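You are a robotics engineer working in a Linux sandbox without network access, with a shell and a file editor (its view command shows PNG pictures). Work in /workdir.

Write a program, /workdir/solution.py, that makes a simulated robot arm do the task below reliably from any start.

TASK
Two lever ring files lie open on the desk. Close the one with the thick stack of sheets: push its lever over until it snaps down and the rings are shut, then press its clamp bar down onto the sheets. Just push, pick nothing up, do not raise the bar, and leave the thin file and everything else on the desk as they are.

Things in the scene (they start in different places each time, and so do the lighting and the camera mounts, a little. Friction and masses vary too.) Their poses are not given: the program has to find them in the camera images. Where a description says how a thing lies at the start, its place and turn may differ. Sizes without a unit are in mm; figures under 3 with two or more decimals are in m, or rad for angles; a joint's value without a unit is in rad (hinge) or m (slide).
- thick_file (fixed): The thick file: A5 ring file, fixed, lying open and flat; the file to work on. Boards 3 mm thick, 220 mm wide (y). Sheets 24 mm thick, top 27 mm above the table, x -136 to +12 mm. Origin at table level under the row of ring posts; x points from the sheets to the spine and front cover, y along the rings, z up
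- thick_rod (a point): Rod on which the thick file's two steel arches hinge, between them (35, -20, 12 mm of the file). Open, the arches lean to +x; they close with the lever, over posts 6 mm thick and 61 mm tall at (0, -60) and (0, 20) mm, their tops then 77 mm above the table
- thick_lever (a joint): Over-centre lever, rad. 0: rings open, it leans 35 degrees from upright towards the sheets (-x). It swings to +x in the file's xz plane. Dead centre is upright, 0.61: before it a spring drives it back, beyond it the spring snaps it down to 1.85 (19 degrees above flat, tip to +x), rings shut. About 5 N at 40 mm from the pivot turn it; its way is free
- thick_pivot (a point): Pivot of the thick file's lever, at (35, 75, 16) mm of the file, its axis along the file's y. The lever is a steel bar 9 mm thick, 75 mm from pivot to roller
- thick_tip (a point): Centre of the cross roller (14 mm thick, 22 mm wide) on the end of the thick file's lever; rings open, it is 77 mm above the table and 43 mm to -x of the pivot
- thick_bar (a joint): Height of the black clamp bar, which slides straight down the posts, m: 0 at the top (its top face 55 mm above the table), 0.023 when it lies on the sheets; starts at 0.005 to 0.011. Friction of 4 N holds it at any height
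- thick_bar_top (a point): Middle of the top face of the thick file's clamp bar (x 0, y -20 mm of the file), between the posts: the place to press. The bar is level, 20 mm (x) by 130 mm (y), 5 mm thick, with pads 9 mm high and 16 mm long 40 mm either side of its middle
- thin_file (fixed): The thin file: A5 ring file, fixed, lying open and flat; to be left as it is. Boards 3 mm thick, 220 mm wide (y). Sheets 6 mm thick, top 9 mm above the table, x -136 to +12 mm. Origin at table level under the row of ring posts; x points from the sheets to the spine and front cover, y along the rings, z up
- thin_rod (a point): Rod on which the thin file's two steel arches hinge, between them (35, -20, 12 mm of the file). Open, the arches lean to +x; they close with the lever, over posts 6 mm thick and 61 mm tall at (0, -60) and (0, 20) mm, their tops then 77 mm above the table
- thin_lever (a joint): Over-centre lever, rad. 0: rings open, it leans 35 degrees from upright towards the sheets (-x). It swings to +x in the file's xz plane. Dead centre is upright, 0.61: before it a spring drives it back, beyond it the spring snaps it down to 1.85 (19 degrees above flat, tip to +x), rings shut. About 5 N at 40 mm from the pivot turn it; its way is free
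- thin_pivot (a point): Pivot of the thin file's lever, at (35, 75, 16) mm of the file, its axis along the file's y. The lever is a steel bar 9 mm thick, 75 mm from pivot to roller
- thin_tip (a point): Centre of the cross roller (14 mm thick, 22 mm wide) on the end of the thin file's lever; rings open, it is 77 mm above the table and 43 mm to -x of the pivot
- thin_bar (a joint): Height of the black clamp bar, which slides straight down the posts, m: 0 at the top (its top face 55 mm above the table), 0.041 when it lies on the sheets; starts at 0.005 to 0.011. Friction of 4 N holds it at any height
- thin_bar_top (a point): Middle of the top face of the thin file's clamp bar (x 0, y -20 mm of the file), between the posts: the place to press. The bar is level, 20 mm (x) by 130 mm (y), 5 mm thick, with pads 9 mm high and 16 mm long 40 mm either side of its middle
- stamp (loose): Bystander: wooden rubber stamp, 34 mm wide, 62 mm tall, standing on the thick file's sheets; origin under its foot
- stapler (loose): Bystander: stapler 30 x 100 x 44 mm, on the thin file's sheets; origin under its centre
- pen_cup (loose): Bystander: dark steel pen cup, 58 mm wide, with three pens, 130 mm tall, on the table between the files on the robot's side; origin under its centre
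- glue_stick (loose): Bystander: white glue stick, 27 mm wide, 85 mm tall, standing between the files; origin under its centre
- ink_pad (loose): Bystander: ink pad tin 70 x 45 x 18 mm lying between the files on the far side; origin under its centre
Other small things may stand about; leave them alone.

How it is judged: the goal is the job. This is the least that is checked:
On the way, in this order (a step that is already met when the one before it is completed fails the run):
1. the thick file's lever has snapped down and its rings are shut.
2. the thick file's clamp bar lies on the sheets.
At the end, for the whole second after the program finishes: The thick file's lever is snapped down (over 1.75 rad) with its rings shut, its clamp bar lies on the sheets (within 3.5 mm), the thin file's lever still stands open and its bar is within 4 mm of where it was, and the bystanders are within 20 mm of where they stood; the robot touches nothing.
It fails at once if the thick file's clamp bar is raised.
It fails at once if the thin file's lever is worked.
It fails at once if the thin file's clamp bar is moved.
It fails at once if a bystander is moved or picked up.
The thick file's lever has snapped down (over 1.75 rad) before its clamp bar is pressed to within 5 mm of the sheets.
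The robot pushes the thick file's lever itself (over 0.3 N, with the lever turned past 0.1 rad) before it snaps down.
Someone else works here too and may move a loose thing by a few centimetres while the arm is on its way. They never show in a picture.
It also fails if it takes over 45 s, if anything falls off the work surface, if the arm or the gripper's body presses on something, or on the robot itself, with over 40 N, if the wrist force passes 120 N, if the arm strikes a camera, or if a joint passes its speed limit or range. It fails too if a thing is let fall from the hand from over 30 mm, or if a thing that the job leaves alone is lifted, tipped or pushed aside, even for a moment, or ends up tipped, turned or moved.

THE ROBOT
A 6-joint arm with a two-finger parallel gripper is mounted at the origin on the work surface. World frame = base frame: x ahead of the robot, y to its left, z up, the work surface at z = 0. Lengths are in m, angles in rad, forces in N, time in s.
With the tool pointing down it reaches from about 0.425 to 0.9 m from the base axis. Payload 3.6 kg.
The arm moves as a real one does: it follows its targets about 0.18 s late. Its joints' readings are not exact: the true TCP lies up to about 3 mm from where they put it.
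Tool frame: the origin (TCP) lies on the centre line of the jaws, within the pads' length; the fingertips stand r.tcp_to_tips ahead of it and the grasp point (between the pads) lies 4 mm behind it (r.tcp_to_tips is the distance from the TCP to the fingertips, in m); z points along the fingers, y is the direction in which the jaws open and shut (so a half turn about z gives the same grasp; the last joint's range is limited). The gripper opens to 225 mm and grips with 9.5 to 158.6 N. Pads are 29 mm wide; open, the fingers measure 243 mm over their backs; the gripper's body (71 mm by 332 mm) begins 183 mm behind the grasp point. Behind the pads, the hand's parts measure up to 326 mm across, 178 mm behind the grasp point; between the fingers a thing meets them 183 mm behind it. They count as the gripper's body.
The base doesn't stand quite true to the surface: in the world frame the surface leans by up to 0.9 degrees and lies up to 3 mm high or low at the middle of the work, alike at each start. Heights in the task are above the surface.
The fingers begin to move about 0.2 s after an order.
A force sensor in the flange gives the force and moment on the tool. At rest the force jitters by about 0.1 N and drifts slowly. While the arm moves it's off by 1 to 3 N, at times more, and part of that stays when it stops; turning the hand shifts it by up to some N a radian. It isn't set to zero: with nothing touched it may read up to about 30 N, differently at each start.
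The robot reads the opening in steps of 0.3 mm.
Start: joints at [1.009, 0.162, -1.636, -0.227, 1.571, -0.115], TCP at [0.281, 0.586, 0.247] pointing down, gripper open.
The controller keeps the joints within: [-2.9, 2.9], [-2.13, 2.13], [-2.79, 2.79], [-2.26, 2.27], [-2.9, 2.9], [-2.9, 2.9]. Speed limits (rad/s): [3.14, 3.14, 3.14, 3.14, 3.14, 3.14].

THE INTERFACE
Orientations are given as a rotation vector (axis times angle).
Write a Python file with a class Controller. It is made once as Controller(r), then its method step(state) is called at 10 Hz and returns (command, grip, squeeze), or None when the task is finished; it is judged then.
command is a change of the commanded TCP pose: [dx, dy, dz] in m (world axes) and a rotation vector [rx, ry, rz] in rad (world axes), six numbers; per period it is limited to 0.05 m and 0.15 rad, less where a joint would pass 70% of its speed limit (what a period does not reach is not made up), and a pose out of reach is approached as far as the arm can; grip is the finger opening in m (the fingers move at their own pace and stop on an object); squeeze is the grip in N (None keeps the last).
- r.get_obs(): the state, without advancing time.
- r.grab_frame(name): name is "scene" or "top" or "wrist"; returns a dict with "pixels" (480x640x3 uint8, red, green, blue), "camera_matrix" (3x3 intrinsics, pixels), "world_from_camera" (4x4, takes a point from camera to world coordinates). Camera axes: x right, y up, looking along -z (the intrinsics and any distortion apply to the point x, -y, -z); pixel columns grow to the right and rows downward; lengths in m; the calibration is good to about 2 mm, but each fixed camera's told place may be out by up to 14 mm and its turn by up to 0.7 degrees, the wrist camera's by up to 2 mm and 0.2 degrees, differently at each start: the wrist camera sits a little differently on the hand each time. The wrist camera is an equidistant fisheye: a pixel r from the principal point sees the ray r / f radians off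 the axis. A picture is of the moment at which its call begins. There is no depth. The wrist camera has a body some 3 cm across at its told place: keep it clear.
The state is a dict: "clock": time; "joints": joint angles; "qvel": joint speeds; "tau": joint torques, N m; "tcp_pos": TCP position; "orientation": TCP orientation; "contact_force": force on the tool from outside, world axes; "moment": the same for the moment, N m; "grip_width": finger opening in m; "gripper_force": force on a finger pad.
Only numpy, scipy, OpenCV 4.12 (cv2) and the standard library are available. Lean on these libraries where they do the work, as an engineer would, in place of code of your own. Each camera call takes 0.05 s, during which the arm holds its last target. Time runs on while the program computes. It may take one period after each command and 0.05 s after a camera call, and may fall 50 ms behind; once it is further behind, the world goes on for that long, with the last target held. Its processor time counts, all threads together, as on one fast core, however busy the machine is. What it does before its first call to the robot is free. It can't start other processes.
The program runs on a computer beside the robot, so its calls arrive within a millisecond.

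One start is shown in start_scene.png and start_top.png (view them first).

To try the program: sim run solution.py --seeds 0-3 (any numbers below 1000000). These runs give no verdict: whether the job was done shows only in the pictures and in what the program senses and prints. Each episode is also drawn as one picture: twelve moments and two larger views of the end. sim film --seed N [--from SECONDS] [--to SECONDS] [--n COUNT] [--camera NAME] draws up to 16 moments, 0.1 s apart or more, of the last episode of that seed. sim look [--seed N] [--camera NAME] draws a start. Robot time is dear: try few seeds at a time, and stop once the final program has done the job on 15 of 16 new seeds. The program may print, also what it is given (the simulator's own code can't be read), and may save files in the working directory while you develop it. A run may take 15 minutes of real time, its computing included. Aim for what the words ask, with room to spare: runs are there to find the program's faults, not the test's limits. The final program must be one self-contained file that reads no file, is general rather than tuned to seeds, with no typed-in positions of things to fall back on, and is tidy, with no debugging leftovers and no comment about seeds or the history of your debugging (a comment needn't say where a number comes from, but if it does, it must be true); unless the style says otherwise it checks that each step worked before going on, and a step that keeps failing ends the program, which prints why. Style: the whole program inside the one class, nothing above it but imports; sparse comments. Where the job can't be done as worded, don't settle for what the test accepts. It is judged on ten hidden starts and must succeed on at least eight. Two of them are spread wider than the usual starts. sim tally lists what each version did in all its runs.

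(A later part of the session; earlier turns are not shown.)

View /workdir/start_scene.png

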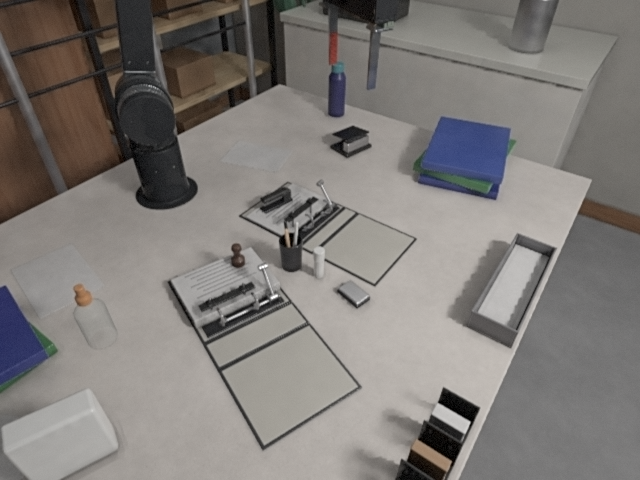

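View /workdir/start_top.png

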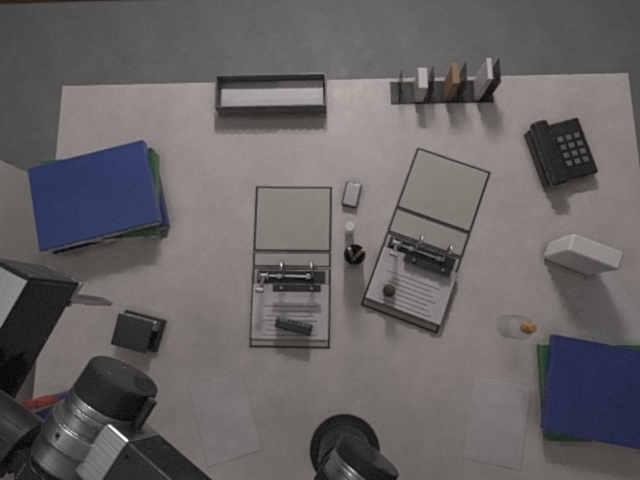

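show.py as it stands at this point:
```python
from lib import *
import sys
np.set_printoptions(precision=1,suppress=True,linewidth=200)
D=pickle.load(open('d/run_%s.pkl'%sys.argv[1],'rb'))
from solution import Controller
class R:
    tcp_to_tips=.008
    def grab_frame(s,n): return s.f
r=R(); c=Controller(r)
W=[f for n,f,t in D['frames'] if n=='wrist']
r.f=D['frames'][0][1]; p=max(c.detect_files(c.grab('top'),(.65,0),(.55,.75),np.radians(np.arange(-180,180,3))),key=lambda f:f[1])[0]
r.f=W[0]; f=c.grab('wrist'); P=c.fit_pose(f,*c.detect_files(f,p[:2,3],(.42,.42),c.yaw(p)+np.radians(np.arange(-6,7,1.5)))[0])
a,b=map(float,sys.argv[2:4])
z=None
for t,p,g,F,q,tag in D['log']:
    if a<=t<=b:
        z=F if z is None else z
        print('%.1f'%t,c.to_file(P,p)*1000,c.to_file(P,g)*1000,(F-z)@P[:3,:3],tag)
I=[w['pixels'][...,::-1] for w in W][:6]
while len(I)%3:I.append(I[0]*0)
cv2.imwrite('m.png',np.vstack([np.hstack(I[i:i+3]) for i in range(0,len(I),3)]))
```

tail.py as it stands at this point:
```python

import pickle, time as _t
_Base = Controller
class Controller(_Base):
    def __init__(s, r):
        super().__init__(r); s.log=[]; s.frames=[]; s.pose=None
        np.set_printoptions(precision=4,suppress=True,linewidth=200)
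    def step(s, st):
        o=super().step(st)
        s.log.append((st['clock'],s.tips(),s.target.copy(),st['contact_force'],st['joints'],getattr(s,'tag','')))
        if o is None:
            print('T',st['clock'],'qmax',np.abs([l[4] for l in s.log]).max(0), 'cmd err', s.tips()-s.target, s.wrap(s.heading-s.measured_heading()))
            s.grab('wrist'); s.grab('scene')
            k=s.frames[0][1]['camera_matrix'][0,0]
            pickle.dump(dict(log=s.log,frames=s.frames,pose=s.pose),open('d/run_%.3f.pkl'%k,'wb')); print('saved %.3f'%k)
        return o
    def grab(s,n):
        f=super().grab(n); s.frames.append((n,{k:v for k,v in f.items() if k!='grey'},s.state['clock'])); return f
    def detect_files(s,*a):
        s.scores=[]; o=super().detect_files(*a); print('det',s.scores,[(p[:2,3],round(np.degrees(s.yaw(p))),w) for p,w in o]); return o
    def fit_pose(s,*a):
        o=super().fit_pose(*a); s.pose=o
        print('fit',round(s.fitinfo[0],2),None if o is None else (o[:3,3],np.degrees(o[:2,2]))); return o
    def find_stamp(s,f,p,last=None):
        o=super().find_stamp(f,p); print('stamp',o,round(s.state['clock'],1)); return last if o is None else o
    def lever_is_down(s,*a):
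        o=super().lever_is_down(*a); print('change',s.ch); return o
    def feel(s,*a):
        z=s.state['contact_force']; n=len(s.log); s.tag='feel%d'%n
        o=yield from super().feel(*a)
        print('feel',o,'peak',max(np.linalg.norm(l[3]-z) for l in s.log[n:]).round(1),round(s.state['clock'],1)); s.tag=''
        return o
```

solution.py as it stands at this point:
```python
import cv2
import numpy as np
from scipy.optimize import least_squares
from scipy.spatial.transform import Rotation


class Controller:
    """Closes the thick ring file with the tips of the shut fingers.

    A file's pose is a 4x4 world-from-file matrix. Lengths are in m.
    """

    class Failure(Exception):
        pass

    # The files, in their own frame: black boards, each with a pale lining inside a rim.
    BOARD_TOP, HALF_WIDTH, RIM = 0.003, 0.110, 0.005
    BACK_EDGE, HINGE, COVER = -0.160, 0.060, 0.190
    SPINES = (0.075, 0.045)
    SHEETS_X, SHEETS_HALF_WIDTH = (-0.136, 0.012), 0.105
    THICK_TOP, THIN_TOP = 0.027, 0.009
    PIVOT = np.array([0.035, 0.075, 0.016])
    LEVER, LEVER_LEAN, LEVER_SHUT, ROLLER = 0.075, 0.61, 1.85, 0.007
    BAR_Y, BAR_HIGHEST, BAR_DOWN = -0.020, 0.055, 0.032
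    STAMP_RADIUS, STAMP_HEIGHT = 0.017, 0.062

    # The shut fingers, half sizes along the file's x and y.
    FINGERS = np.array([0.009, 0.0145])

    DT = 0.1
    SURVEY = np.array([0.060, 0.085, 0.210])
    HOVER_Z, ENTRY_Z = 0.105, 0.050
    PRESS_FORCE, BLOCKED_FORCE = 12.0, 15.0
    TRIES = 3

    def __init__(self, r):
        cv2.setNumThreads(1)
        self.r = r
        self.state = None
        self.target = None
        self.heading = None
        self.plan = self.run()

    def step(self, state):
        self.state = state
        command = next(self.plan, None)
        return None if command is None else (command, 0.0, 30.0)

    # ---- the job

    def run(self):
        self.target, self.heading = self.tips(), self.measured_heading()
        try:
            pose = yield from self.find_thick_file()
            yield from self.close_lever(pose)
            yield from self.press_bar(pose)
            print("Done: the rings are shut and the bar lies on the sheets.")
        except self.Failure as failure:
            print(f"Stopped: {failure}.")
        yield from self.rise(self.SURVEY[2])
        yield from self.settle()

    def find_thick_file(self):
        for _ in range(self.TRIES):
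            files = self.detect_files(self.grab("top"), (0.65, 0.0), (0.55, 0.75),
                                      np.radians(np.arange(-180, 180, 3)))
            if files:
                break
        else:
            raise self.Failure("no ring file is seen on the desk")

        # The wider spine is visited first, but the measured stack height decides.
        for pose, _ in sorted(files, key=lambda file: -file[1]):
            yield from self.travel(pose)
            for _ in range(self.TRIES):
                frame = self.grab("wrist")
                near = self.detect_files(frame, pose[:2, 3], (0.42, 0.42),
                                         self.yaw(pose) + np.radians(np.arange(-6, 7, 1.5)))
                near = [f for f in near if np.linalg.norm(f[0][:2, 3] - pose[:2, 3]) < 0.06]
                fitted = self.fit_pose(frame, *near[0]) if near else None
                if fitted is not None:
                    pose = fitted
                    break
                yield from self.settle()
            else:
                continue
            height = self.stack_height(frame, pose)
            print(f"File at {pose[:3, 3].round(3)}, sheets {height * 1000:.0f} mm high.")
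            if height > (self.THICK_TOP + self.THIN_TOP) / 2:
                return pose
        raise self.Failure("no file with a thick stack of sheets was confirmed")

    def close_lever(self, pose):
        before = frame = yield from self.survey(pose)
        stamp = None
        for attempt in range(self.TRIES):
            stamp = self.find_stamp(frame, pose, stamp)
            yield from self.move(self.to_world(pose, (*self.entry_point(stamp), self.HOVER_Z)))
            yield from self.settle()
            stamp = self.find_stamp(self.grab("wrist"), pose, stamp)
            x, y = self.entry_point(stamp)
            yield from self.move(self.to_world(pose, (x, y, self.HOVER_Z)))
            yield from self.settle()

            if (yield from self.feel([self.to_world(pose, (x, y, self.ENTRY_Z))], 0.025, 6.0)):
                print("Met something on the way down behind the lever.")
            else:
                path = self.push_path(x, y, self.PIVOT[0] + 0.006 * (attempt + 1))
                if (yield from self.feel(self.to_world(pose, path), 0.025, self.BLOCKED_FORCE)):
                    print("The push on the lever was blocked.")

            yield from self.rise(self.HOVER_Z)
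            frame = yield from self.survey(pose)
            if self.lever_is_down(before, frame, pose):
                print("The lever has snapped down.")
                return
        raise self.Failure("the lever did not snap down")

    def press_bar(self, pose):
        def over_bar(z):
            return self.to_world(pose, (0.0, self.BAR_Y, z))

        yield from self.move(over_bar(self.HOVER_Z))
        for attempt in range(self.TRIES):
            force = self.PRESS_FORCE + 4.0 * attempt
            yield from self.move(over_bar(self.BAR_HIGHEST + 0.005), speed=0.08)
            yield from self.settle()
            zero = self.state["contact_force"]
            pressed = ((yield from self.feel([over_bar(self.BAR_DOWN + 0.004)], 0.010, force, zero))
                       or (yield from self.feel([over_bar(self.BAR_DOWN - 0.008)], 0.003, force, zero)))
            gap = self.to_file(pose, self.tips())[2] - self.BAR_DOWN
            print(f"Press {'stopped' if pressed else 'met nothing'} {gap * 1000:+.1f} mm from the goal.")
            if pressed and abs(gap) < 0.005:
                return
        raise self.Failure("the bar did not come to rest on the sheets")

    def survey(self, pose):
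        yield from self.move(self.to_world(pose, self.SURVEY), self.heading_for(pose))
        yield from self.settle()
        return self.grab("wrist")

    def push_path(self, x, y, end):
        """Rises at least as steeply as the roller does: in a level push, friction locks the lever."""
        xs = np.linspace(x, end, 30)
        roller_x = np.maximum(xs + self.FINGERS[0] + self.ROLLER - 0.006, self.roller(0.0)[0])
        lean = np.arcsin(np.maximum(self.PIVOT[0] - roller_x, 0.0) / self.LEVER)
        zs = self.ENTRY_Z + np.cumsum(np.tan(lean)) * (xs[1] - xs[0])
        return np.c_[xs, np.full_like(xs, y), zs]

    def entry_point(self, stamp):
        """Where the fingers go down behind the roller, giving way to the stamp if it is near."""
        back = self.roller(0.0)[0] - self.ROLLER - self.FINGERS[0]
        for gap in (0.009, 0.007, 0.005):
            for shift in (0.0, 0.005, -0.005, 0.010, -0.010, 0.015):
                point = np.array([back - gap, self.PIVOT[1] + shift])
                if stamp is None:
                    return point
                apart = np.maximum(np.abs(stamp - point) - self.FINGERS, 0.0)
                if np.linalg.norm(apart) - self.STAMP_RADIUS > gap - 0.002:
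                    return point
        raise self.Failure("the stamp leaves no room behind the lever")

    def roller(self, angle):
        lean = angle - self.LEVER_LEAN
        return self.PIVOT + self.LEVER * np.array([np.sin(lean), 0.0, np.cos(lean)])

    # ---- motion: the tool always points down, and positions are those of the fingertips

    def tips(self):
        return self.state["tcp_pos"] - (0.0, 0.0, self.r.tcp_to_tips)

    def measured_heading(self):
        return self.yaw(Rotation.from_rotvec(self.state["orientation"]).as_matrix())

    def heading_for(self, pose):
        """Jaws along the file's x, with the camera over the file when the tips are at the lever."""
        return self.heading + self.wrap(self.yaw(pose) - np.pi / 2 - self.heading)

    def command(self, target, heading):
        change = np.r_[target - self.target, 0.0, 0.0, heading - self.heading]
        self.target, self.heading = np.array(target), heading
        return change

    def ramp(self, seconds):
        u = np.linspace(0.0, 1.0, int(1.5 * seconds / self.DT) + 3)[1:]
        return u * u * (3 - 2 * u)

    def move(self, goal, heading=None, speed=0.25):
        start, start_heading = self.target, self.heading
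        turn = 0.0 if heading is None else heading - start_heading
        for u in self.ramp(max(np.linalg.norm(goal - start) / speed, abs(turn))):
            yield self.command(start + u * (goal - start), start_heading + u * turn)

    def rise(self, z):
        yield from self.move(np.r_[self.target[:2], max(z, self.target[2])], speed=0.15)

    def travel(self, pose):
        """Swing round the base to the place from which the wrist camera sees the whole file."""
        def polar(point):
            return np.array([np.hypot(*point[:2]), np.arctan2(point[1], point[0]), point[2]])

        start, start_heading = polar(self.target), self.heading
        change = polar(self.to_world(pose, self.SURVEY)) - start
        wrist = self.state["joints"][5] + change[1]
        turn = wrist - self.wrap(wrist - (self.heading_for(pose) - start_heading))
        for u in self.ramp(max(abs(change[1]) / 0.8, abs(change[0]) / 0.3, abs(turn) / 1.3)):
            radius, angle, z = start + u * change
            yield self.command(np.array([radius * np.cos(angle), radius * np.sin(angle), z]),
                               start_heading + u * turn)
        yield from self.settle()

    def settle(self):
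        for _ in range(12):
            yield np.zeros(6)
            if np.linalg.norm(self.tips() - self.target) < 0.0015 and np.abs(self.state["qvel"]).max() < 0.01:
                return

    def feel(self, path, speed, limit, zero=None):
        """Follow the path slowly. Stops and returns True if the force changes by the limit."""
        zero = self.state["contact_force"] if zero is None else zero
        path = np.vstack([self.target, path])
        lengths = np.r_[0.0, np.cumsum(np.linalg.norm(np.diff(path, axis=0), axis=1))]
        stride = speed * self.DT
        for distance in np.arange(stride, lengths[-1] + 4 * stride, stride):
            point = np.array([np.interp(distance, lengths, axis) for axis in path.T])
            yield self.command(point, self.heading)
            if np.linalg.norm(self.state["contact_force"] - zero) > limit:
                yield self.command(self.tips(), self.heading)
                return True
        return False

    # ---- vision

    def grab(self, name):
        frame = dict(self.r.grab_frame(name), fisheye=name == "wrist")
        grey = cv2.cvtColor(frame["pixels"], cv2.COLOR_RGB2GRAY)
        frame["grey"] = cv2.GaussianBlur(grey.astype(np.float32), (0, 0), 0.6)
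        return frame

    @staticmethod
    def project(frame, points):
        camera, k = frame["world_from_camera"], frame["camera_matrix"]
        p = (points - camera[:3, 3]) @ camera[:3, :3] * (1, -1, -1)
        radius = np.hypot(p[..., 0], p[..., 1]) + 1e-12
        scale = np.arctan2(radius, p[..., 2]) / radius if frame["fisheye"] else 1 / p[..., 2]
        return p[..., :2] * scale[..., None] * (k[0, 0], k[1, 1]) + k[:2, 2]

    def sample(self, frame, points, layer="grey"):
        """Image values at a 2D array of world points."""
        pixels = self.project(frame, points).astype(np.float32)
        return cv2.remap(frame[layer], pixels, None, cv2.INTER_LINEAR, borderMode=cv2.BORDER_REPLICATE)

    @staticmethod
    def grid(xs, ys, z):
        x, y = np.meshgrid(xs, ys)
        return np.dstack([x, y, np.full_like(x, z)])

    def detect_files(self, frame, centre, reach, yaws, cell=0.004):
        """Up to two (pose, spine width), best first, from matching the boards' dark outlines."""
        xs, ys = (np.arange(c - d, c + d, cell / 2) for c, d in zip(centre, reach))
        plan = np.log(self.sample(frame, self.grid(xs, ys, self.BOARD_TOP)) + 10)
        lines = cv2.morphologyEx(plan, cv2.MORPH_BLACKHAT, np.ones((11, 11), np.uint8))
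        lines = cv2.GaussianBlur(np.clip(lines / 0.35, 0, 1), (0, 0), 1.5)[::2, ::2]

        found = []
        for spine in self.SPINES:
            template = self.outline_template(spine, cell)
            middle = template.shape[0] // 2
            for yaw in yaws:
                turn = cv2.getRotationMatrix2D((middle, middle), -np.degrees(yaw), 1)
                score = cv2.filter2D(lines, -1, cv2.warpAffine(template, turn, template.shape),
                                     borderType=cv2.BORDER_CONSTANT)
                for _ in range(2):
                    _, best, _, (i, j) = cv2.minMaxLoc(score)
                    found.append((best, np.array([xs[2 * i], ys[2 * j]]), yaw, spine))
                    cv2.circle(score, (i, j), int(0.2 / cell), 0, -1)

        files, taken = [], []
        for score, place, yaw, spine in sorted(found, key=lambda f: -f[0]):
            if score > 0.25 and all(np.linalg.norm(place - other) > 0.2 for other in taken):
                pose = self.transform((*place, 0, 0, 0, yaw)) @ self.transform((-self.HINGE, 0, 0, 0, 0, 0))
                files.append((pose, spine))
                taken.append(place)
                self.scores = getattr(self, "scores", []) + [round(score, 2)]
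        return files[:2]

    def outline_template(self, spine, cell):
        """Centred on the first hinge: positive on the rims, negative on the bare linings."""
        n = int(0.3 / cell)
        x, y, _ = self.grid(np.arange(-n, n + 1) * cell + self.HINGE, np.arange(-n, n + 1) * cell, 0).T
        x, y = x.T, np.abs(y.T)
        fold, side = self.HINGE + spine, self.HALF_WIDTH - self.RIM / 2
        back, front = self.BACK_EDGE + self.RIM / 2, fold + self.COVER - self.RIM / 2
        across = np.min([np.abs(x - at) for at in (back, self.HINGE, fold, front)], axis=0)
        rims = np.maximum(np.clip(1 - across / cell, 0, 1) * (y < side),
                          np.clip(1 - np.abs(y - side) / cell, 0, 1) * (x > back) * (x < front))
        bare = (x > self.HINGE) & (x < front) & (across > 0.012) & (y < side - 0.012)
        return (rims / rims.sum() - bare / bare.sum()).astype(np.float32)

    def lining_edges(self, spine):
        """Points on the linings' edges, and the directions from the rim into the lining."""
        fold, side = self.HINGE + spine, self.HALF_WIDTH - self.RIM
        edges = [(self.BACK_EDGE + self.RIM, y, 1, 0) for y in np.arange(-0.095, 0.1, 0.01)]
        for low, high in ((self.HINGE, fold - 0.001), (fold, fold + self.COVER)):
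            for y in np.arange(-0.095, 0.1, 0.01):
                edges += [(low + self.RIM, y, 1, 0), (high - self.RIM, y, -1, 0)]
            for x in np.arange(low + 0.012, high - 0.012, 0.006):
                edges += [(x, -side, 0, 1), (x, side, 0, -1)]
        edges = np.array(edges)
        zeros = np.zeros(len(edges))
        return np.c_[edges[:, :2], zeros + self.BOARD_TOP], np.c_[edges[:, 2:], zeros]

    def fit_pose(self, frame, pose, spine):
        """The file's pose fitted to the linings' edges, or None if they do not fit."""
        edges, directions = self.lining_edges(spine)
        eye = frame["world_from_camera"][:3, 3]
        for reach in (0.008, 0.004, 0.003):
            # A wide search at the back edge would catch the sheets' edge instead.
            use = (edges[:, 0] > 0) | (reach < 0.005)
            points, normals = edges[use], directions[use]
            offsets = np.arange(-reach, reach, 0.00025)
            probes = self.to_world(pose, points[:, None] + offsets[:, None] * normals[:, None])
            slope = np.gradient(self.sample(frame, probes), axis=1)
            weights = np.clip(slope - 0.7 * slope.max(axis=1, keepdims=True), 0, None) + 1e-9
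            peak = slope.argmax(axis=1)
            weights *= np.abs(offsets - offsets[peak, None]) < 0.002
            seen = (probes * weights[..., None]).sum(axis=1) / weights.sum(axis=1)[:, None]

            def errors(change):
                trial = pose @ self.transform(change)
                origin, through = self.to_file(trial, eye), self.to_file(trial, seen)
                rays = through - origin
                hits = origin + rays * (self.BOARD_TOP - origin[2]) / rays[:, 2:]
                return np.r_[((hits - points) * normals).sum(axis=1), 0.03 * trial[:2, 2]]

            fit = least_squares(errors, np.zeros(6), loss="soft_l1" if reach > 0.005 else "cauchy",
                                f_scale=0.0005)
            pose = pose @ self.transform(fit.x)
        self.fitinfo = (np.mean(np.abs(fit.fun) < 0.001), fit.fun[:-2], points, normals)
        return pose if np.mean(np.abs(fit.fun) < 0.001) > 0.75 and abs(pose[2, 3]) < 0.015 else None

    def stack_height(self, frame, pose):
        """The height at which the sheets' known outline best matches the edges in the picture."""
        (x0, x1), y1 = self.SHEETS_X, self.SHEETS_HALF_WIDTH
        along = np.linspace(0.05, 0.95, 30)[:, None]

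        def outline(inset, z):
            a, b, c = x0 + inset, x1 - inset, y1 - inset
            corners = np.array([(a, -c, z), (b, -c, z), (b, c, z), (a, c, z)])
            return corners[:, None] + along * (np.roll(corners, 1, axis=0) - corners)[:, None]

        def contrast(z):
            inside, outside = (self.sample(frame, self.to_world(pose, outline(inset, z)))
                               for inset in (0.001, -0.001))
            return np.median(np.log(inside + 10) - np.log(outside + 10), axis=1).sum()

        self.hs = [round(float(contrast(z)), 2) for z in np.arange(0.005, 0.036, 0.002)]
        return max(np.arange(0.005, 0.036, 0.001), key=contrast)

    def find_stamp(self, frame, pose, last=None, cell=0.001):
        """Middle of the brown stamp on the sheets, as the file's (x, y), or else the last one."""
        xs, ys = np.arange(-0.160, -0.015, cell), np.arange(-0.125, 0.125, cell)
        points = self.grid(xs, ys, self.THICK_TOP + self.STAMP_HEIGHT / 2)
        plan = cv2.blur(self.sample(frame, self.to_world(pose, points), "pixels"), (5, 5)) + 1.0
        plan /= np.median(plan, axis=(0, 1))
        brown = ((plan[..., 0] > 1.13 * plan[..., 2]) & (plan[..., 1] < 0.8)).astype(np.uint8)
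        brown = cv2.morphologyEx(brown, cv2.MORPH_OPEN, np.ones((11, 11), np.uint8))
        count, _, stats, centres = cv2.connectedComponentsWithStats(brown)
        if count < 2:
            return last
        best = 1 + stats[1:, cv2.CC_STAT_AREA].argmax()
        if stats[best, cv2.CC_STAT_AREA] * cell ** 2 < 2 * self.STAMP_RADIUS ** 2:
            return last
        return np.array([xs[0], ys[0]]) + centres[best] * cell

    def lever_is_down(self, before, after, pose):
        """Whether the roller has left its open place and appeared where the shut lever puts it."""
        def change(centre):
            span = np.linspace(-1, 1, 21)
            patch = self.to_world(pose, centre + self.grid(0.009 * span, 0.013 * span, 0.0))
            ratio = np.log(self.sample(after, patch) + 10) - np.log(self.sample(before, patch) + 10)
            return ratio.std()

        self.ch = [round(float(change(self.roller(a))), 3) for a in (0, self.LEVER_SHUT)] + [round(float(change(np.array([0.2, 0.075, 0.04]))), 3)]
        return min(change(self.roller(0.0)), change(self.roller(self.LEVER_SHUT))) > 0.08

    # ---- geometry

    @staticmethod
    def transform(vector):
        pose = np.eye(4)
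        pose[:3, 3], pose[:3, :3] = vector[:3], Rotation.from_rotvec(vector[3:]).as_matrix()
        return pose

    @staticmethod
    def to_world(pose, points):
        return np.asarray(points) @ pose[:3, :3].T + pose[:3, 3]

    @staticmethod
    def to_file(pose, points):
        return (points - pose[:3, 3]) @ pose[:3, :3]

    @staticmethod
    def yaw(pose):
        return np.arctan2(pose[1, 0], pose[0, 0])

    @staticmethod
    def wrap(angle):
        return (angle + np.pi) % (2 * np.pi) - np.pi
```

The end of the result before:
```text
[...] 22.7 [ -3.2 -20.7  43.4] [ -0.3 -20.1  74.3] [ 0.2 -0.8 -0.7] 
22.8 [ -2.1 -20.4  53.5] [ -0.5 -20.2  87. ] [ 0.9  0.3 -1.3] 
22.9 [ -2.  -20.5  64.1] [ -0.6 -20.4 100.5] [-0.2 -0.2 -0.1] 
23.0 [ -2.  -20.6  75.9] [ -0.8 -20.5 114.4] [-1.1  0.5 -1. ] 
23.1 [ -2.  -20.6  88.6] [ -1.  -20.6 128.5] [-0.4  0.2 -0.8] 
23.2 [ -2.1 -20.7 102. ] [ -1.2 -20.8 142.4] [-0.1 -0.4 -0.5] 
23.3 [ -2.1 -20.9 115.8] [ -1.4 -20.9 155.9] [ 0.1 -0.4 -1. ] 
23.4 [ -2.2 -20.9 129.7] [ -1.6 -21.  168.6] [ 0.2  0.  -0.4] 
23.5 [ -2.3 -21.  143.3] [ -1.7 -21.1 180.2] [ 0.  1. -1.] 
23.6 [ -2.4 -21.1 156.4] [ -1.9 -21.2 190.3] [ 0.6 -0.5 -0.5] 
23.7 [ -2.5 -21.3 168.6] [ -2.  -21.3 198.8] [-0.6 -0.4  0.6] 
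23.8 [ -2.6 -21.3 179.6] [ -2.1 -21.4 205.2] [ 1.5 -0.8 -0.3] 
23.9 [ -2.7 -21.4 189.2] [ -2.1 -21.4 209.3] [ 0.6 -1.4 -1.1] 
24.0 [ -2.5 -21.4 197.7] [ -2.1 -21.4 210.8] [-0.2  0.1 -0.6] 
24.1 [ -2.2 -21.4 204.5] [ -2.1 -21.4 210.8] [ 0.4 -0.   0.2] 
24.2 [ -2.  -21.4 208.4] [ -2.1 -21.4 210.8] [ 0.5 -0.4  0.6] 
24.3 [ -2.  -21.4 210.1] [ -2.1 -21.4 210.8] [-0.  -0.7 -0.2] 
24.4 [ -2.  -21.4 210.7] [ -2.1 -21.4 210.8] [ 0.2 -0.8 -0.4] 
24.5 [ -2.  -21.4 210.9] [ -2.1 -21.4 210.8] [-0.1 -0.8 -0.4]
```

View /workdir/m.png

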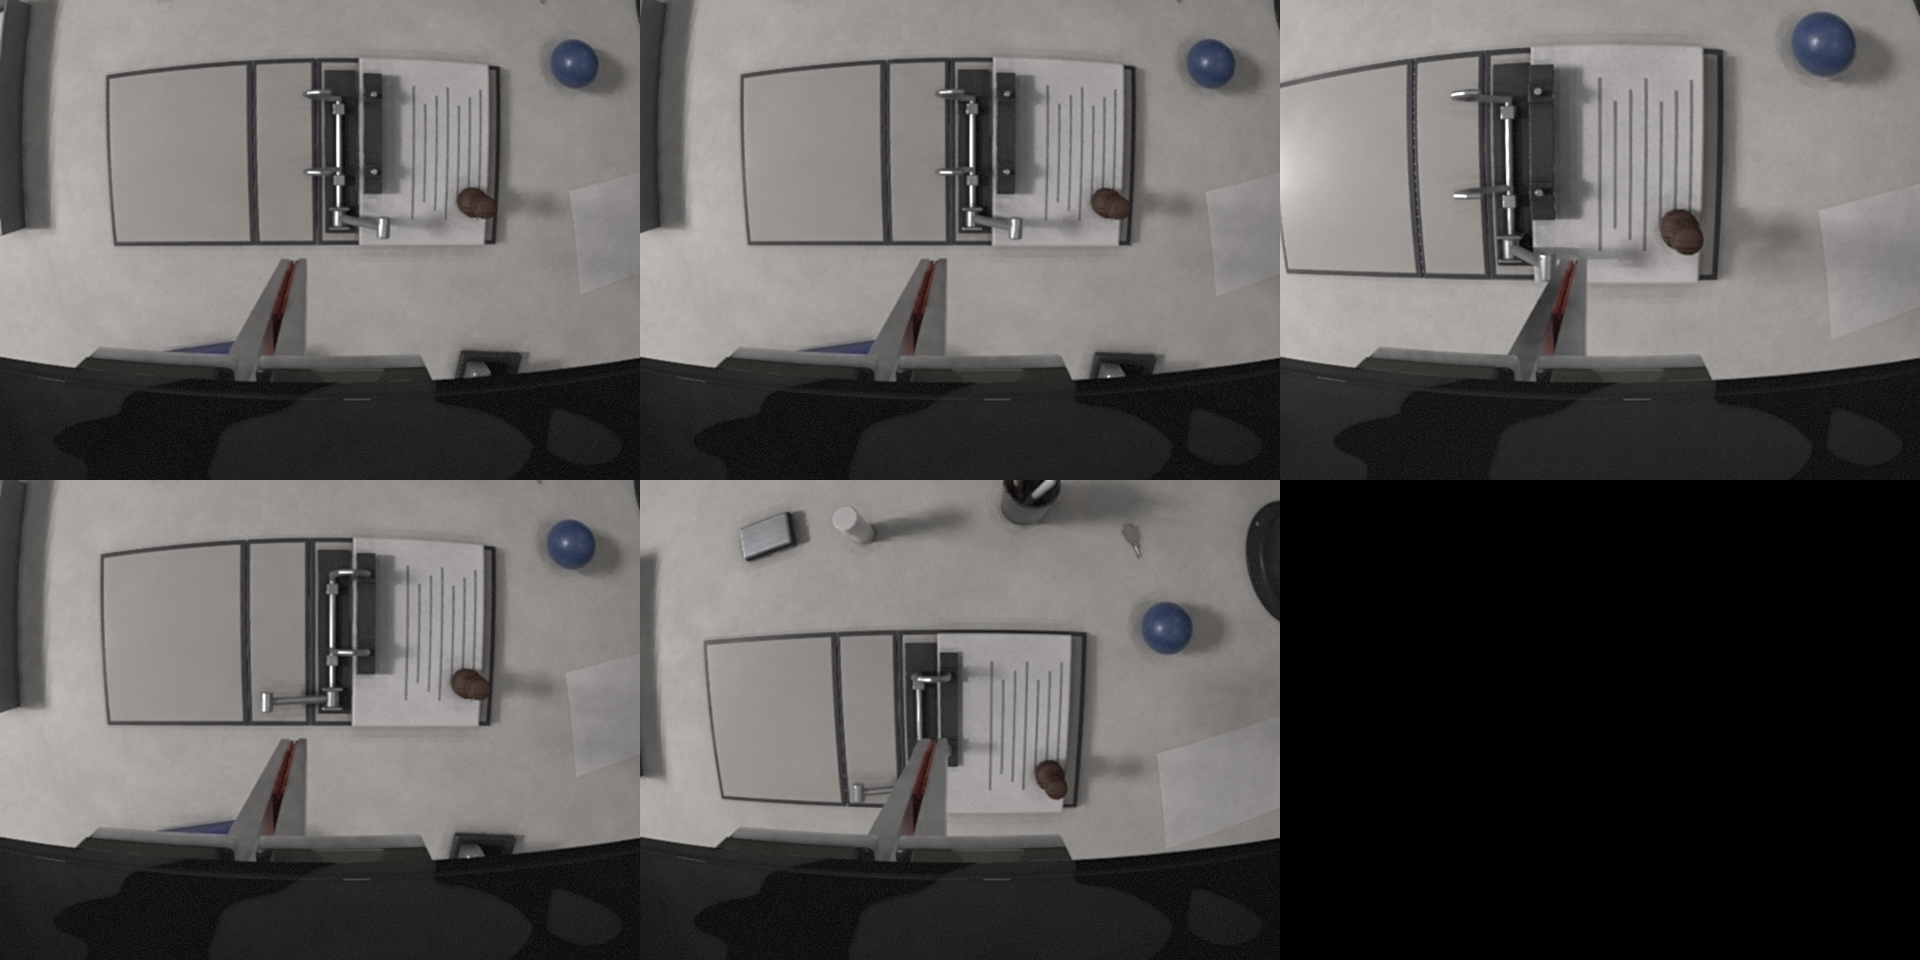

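```bash
cd /workdir; sed -i 's/over_bar(self.BAR_DOWN + 0.004)\], 0.010/over_bar(self.BAR_DOWN + 0.006)], 0.009/; s/FINGERS = np.array(\[0.009, 0.0145\])/FINGERS = np.array([0.010, 0.0145])/' solution.py; cat solution.py tail.py > dev.py; sim run dev.py --seeds 1,4,18,19 || true
```

```text
seed 1: ran (26.07 s, 1.12 s of it while the program computed)
  peaks (forces smoothed over 0.04 s; joint_speed as a share of its limit): {'wrist_N': 18.99, 'joint_speed': 0.24}
  printed:
    det [0.61, 0.57, 0.32, 0.32, 0.28] [(array([0.5127, 0.2566]), 9, 0.045), (array([ 0.516 , -0.2795]), 21, 0.075)]
    det [0.6, 0.37] [(array([ 0.528, -0.297]), 21, 0.075), (array([ 0.456, -0.093]), 21, 0.045)]
    fit 0.99 (array([ 0.5296, -0.3011,  0.0033]), array([0.9165, 0.413 ]))
    File at [ 0.53  -0.301  0.003], sheets 28 mm high.
    stamp None 5.2
    stamp None 6.7
    feel False peak 1.4 9.5
    feel False peak 3.4 13.2
    change [0.169, 0.148, 0.007]
    The lever has snapped down.
    feel False peak 5.0 20.1
    feel True peak 11.0 22.4
    Press stopped +0.7 mm from the goal.
    Done: the rings are shut and the bar lies on the sheets.
    T 24.6667 qmax [1.0087 0.3609 2.2954 0.8671 1.5709 0.7545] cmd err [-0.      0.0001  0.0002] 0.0003741366060960871
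    saved 438.273
seed 4: ran (25.69 s, 1.04 s of it while the program computed)
  peaks (forces smoothed over 0.04 s; joint_speed as a share of its limit): {'wrist_N': 16.43, 'joint_speed': 0.29}
  printed:
    det [0.59, 0.51, 0.33, 0.32] [(array([ 0.4109, -0.2435]), -18, 0.045), (array([0.5643, 0.1957]), 6, 0.075)]
    det [0.56] [(array([0.5728, 0.1919]), 8, 0.075)]
    fit 1.0 (array([ 0.5761,  0.1915, -0.0034]), array([0.8506, 0.6952]))
    File at [ 0.576  0.191 -0.003], sheets 28 mm high.
    stamp [-0.1024 -0.0105] 5.3
    stamp [-0.1031 -0.0097] 6.9
    feel False peak 1.4 9.7
    feel False peak 8.7 13.4
    change [0.186, 0.2, 0.005]
    The lever has snapped down.
    feel False peak 4.9 20.4
    feel True peak 8.2 22.1
    Press stopped +2.4 mm from the goal.
    Done: the rings are shut and the bar lies on the sheets.
    T 24.2917 qmax [1.0087 0.3728 2.1351 0.8858 1.5709 1.7917] cmd err [0.0001 0.0001 0.    ] -0.0007476319220751648
    saved 438.273
seed 18: ran (27.53 s, 1.08 s of it while the program computed)
  peaks (forces smoothed over 0.04 s; joint_speed as a share of its limit): {'wrist_N': 21.97, 'joint_speed': 0.22}
  printed:
    det [0.58, 0.58, 0.34, 0.32, 0.31] [(array([0.49  , 0.2745]), 15, 0.045), (array([ 0.5155, -0.2467]), -36, 0.075)]
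    det [0.65] [(array([ 0.5109, -0.2555]), -36, 0.075)]
    fit 0.99 (array([ 0.5147, -0.2518,  0.0044]), array([1.0185, 0.3007]))
    File at [ 0.515 -0.252  0.004], sheets 28 mm high.
    stamp [-0.0956  0.0599] 6.2
    stamp [-0.0972  0.0597] 7.7
    feel False peak 1.2 10.6
    feel False peak 9.4 14.3
    change [0.328, 0.329, 0.005]
    The lever has snapped down.
    feel False peak 4.7 21.1
    feel True peak 13.9 23.9
    Press stopped -0.8 mm from the goal.
    Done: the rings are shut and the bar lies on the sheets.
    T 26.1333 qmax [1.0087 0.2966 2.215  0.9065 1.5714 1.7775] cmd err [-0.      0.0001  0.    ] 0.0005692771234779848
    saved 438.273
seed 19: ran (27.28 s, 1.13 s of it while the program computed)
  peaks (forces smoothed over 0.04 s; joint_speed as a share of its limit): {'wrist_N': 30.5, 'joint_speed': 0.23}
  printed:
    det [0.6, 0.54, 0.34, 0.3, 0.28] [(array([ 0.4137, -0.1653]), -33, 0.075), (array([0.5201, 0.2709]), 3, 0.045)]
    det [0.63, 0.28, 0.26] [(array([ 0.3985, -0.186 ]), -32, 0.075), (array([ 0.5705, -0.29  ]), -32, 0.075)]
    fit 0.99 (array([ 0.4023, -0.1832,  0.0035]), array([0.794 , 0.3758]))
    File at [ 0.402 -0.183  0.004], sheets 28 mm high.
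    stamp [-0.1031 -0.0129] 6.1
    stamp [-0.104 -0.012] 7.6
    feel False peak 1.2 10.4
    feel False peak 8.7 14.1
    change [0.215, 0.18, 0.005]
    The lever has snapped down.
    feel False peak 4.9 21.1
    feel True peak 19.4 23.5
    Press stopped +0.3 mm from the goal.
    Done: the rings are shut and the bar lies on the sheets.
    T 25.8833 qmax [1.0087 0.3327 2.5483 0.9783 1.571  1.7612] cmd err [-0.      0.      0.0003] 0.000652535586495695
    saved 438.273
seed 1 drawn, picture: /workdir/pics/film_8_1.png
seed 4 drawn, picture: /workdir/pics/film_8_4.png
seed 18 drawn, picture: /workdir/pics/film_8_18.png
seed 19 drawn, picture: /workdir/pics/film_8_19.png
4 run
```

```bash
cd /workdir; python3 show.py 438.273 10.2 13.2; mv d/run_438.273.pkl d/run_s19.pkl; sed -i "s/k=s.frames\[0\]\[1\]\['camera_matrix'\]\[0,0\]/k=s.frames[0][1]['pixels'].mean()/" tail.py; sim film --seed 1 --from 5 --to 26 --n 6 --camera wrist
```

View /workdir/pics/film_8_1.png

View /workdir/pics/film_8_19.png

```text
10.3 [-34.2  75.9  54.7] [-34.  75.  50.] [0. 0. 0.] feel68
10.4 [-34.2  75.8  52.3] [-34.  75.  50.] [-0.6  0.5 -0. ] feel68
10.5 [-34.2  75.5  51.1] [-34.  75.  50.] [-0.1  0.7 -0. ] feel68
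10.6 [-34.   75.4  50.7] [-33.4  75.   52.2] [-0.2  0.8  0. ] feel93
10.7 [-34.   75.3  50.7] [-31.3  75.   53.6] [-0.2  0.8  0.1] feel93
10.8 [-33.9  75.2  50.6] [-29.3  75.   55.1] [-0.1  1.  -0.1] feel93
10.9 [-34.9  74.8  50. ] [-27.2  75.   56.5] [-0.8  0.7 -0.7] feel93
11.0 [-33.2  74.8  51.6] [-25.2  75.   57.9] [-0.1  0.5 -1.3] feel93
11.1 [-30.1  75.   54.2] [-23.2  75.   59.4] [ 0.6  0.9 -0. ] feel93
11.2 [-27.3  75.2  56.6] [-21.1  75.   60.8] [ 0.4 -0.2 -0. ] feel93
11.3 [-25.2  75.2  58.5] [-19.   75.   62.2] [-2.3  1.1 -2. ] feel93
11.4 [-23.1  75.2  60.5] [-16.9  75.   63.6] [-2.6 -0.4 -1.5] feel93
11.5 [-20.3  75.3  62.8] [-14.8  75.   64.9] [-2.6  0.2 -0.2] feel93
11.6 [-18.1  75.4  64.1] [-12.6  75.   66.1] [-6.3 -0.6  4.5] feel93
11.7 [-15.8  75.4  65.5] [-10.4  75.   67.2] [-6.7 -1.8  6.2] feel93
11.8 [-13.6  75.3  66.8] [-8.1 75.  68.3] [-5.2 -1.3  3.5] feel93
11.9 [-11.4  75.3  68. ] [-5.8 75.  69.3] [-5.6 -1.9  3.7] feel93
12.0 [-9.1 75.3 69.1] [-3.5 75.  70.2] [-3.7 -1.2  3.4] feel93
12.1 [-6.9 75.4 69.9] [-1.1 75.  71. ] [-3.6 -0.4  3. ] feel93
12.2 [-4.8 75.4 70.6] [ 1.2 75.  71.8] [-3.4  0.2  2.1] feel93
12.3 [-2.5 75.4 71.3] [ 3.6 75.  72.4] [-3.1 -0.1  2. ] feel93
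12.4 [-0.2 75.4 71.9] [ 6.1 75.  73. ] [-2.9  0.4  1.8] feel93
12.5 [ 2.1 75.4 72.6] [ 8.5 75.  73.6] [-2.9  0.3  1.8] feel93
12.6 [ 4.5 75.3 73.1] [11. 75. 74.] [-1.7  0.1  0.5] feel93
12.7 [ 6.9 75.3 73.7] [13.5 75.  74.3] [-1.9  0.2  0.5] feel93
12.8 [ 9.4 75.3 74.2] [15.9 75.  74.6] [-1.5  0.1  0.3] feel93
12.9 [11.8 75.3 74.6] [18.4 75.  74.8] [0.2 0.2 0.2] feel93
13.0 [14.3 75.3 74.9] [20.9 75.  74.9] [-0.9  0.3  0.6] feel93
13.1 [16.8 75.3 75.1] [23.4 75.  74.9] [-0.8  0.4  0.5] feel93
13.2 [19.3 75.3 75.3] [25.9 75.  74.9] [ 0.2  0.1 -0.1] feel93
picture: /workdir/pics/part_1_1.png
```

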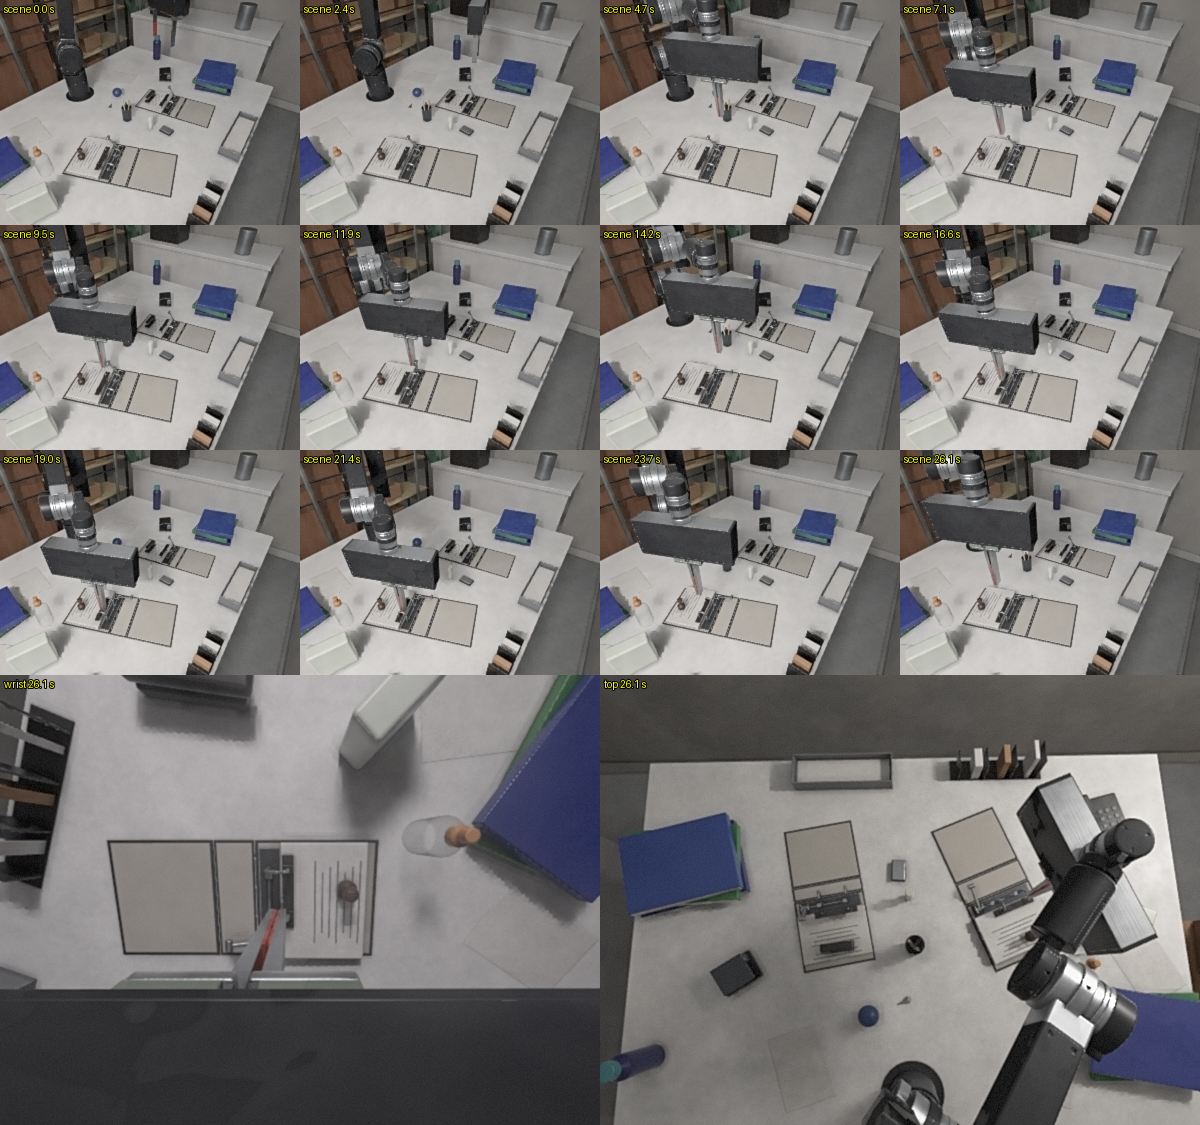

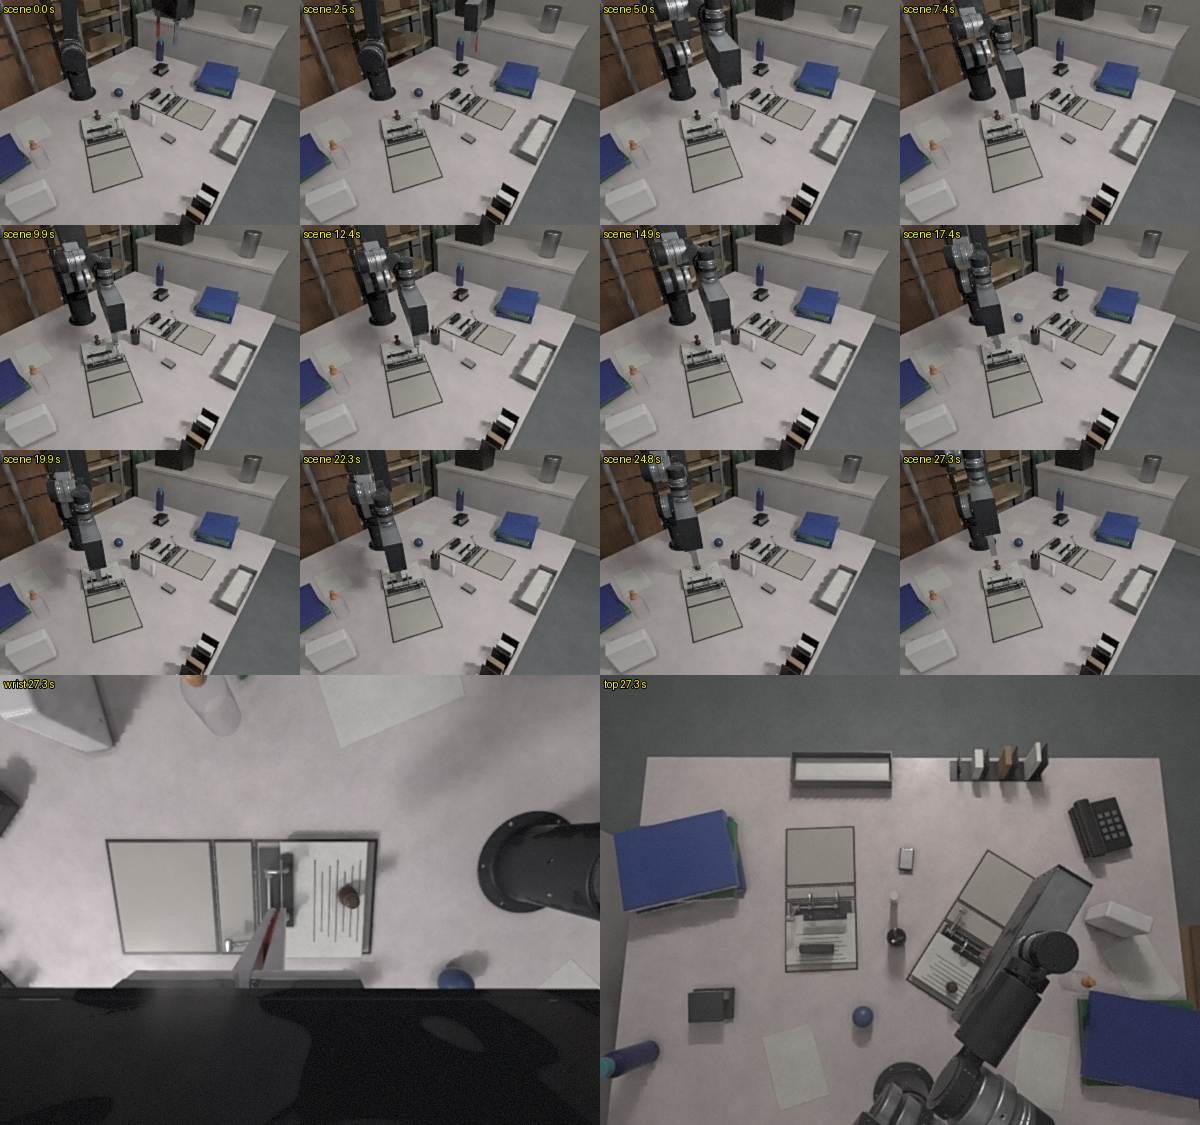

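```bash
cd /workdir; python3 - <<'E'
import re
s=open('solution.py').read()
s='\n'.join(l for l in s.split('\n') if not re.match(r'\s+self\.(scores|fitinfo|hs|ch) = ',l))
def rep(a,b):
    global s
    assert a in s,a
    s=s.replace(a,b)
a=s.index("    def find_stamp"); b=s.index("    def lever_is_down")
s=s[:a]+'''    def find_stamp(self, frame, pose, last=None, cell=0.001):
        """The file's (x, y) of the brownest broad spot on the sheets, or else the last one."""
        xs, ys = np.arange(-0.145, -0.015, cell), np.arange(-0.110, 0.110, cell)
        points = self.grid(xs, ys, self.THICK_TOP + self.STAMP_HEIGHT / 2)
        plan = cv2.blur(self.sample(frame, self.to_world(pose, points), "pixels"), (5, 5)) + 1.0
        plan = np.log(plan / np.median(plan, axis=(0, 1)))
        brown = np.clip(plan[..., 0] - plan[..., 2], 0.0, 0.15) * (plan[..., 1] < -0.1)
        brown = cv2.morphologyEx(brown, cv2.MORPH_OPEN, np.ones((13, 13), np.uint8))
        brown = cv2.GaussianBlur(brown, (0, 0), 0.6 * self.STAMP_RADIUS / cell, borderType=cv2.BORDER_CONSTANT)
        _, best, _, (i, j) = cv2.minMaxLoc(brown)
        return np.array([xs[i], ys[j]]) if best > 0.03 else last

'''+s[b:]
rep("self.LEVER_SHUT))) > 0.08","self.LEVER_SHUT))) > 0.05")
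rep("self.ROLLER - 0.006, self","self.ROLLER - 0.012, self")
rep("HOVER_Z, ENTRY_Z = 0.105, 0.050","HOVER_Z, ENTRY_Z = 0.105, 0.046")
rep("        self.heading = None\n","        self.heading = None\n        self.side = 1\n")
rep('''        """Jaws along the file's x, with the camera over the file when the tips are at the lever."""
        return self.heading + self.wrap(self.yaw(pose) - np.pi / 2 - self.heading)
''','''        """Jaws along the file's x; the camera is towards the file's -y on side 1, +y on side -1."""
        return self.heading + self.wrap(self.yaw(pose) - self.side * np.pi / 2 - self.heading)

    def survey_point(self, pose):
        return self.to_world(pose, self.SURVEY * (1, self.side, 1))
''')
rep("self.move(self.to_world(pose, self.SURVEY), self.heading_for(pose))","self.move(self.survey_point(pose), self.heading_for(pose))")
rep('''        change = polar(self.to_world(pose, self.SURVEY)) - start
        wrist = self.state["joints"][5] + change[1]
        turn = wrist - self.wrap(wrist - (self.heading_for(pose) - start_heading))
''','''        for self.side in (1, -1):
            change = polar(self.survey_point(pose)) - start
            unturned = self.state["joints"][5] + change[1]
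            wrist = self.wrap(unturned - (self.heading_for(pose) - start_heading))
            if abs(wrist) < self.WRIST_RANGE:
                break
        turn = unturned - wrist
''')
rep("    TRIES = 3\n","    WRIST_RANGE = 2.6\n    TRIES = 3\n")
rep('''            if np.linalg.norm(self.tips() - self.target) < 0.0015 and np.abs(self.state["qvel"]).max() < 0.01:
                return
''','''            error = np.linalg.norm(self.tips() - self.target)
            if error < 0.0015 and np.abs(self.state["qvel"]).max() < 0.01:
                return
        if error > 0.005:
            # The controller cut the move short, so further changes count from where the arm is.
            self.target, self.heading = self.tips(), self.measured_heading()
''')
rep("sum()\n\n\n","sum()\n\n") if "sum()\n\n\n" in s else None
rep('''        x, y, _ = self.grid(np.arange(-n, n + 1) * cell + self.HINGE, np.arange(-n, n + 1) * cell, 0).T
        x, y = x.T, np.abs(y.T)
''','''        span = np.arange(-n, n + 1) * cell
        x, y = np.meshgrid(span + self.HINGE, np.abs(span))
''')
rep('''        return pose if np.mean(np.abs(fit.fun) < 0.001) > 0.75 and''','''        on_edge = np.mean(np.abs(fit.fun) < 0.001)
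        return pose if on_edge > 0.75 and''')
open('solution.py','w').write(s)
E
cat > build.py <<'E'
import sys
s=open('solution.py').read()
def rep(a,b):
    global s
    assert a in s,a
    s=s.replace(a,b)
rep("                taken.append(place)\n","                taken.append(place); self.scores=getattr(self,'scores',[])+[(round(score,2),*place.round(2).tolist())]\n")
rep("        return pose if on_edge","        self.fitinfo=(on_edge,)\n        return pose if on_edge")
rep("        return min(change(","        self.ch=[float(change(self.roller(a))) for a in (0,1.85)]\n        return min(change(")
rep("        return np.array([xs[i], ys[j]])","        print('brown',round(best,3),end=' ')\n        return np.array([xs[i], ys[j]])")
for a,b in zip(sys.argv[1::2],sys.argv[2::2]): rep(a,b)
open('dev.py','w').write(s+open('tail.py').read())
E
python3 build.py "for self.side in (1, -1)" "for self.side in (-1, 1)" "key=lambda file: -file[1]" "key=lambda file: file[1]"; sim run dev.py --seeds 1,3
```

```text
seed 1: ran (28.19 s, 1.09 s of it while the program computed)
  peaks (forces smoothed over 0.04 s; joint_speed as a share of its limit): {'wrist_N': 18.24, 'joint_speed': 0.39}
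  printed:
    det [(0.61, 0.57, 0.27), (0.57, 0.57, -0.26), (0.32, 0.84, 0.31), (0.32, 0.86, -0.14), (0.28, 0.37, -0.34)] [(array([0.5127, 0.2566]), 9, 0.045), (array([ 0.516 , -0.2795]), 21, 0.075)]
    det [(0.61, 0.58, 0.24)] [(array([0.5217, 0.2337]), 10, 0.045)]
    fit 0.99 (array([ 0.5225,  0.2322, -0.0019]), array([1.1541, 0.6868]))
    File at [ 0.522  0.232 -0.002], sheets 11 mm high.
    det [(0.6, 0.58, -0.28), (0.27, 0.77, -0.2)] [(array([ 0.524, -0.301]), 21, 0.075), (array([ 0.7126, -0.2265]), 22, 0.075)]
    fit 0.99 (array([ 0.526 , -0.3057,  0.0034]), array([1.1081, 0.462 ]))
    File at [ 0.526 -0.306  0.003], sheets 28 mm high.
    brown 0.091 stamp [-0.101 -0.026] 6.2
    brown 0.0 stamp None 8.2
    feel False peak 1.6 11.2
    feel False peak 4.2 14.9
    change [0.18213729560375214, 0.14374500513076782]
    The lever has snapped down.
    feel False peak 5.4 22.3
    feel True peak 11.5 24.6
    Press stopped +0.7 mm from the goal.
    Done: the rings are shut and the bar lies on the sheets.
    T 26.7917 qmax [1.0087 0.3596 2.3032 0.8819 1.5714 2.6274] cmd err [-0.0001  0.0001  0.0001] -0.0005455016448205896
    saved 105.365
seed 3: ran (27.94 s, 1.04 s of it while the program computed)
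  peaks (forces smoothed over 0.04 s; joint_speed as a share of its limit): {'wrist_N': 18.03, 'joint_speed': 0.37}
  printed:
    det [(0.65, 0.6, 0.29), (0.58, 0.59, -0.16), (0.36, 0.86, 0.19), (0.33, 0.92, -0.13), (0.27, 0.4, 0.36)] [(array([0.548 , 0.3075]), -21, 0.045), (array([ 0.5283, -0.1683]), 6, 0.075)]
    det [(0.62, 0.6, 0.3)] [(array([0.5394, 0.3155]), -20, 0.045)]
    fit 0.99 (array([ 0.5425,  0.3148, -0.0022]), array([0.9811, 0.4933]))
    File at [ 0.543  0.315 -0.002], sheets 11 mm high.
    det [(0.6, 0.58, -0.15), (0.26, 0.78, -0.13), (0.26, 0.63, 0.07)] [(array([ 0.5208, -0.1601]), 8, 0.075), (array([ 0.7208, -0.1361]), 8, 0.075)]
    fit 0.99 (array([ 0.5218, -0.1603,  0.0031]), array([0.9696, 0.6817]))
    File at [ 0.522 -0.16   0.003], sheets 27 mm high.
    brown 0.121 stamp [-0.1  -0.01] 5.9
    brown 0.025 stamp None 7.7
    feel False peak 1.4 10.8
    feel False peak 8.1 14.5
    change [0.2768782675266266, 0.31560713052749634]
    The lever has snapped down.
    feel False peak 4.7 21.7
    feel True peak 9.2 24.3
    Press stopped -0.3 mm from the goal.
    Done: the rings are shut and the bar lies on the sheets.
    T 26.5417 qmax [1.0087 0.2372 2.4096 0.9232 1.5715 2.1889] cmd err [-0.0001 -0.      0.    ] -6.352431565659344e-06
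    saved 97.906
seed 1 drawn, picture: /workdir/pics/film_10_1.png
seed 3 drawn, picture: /workdir/pics/film_10_3.png
2 run
```

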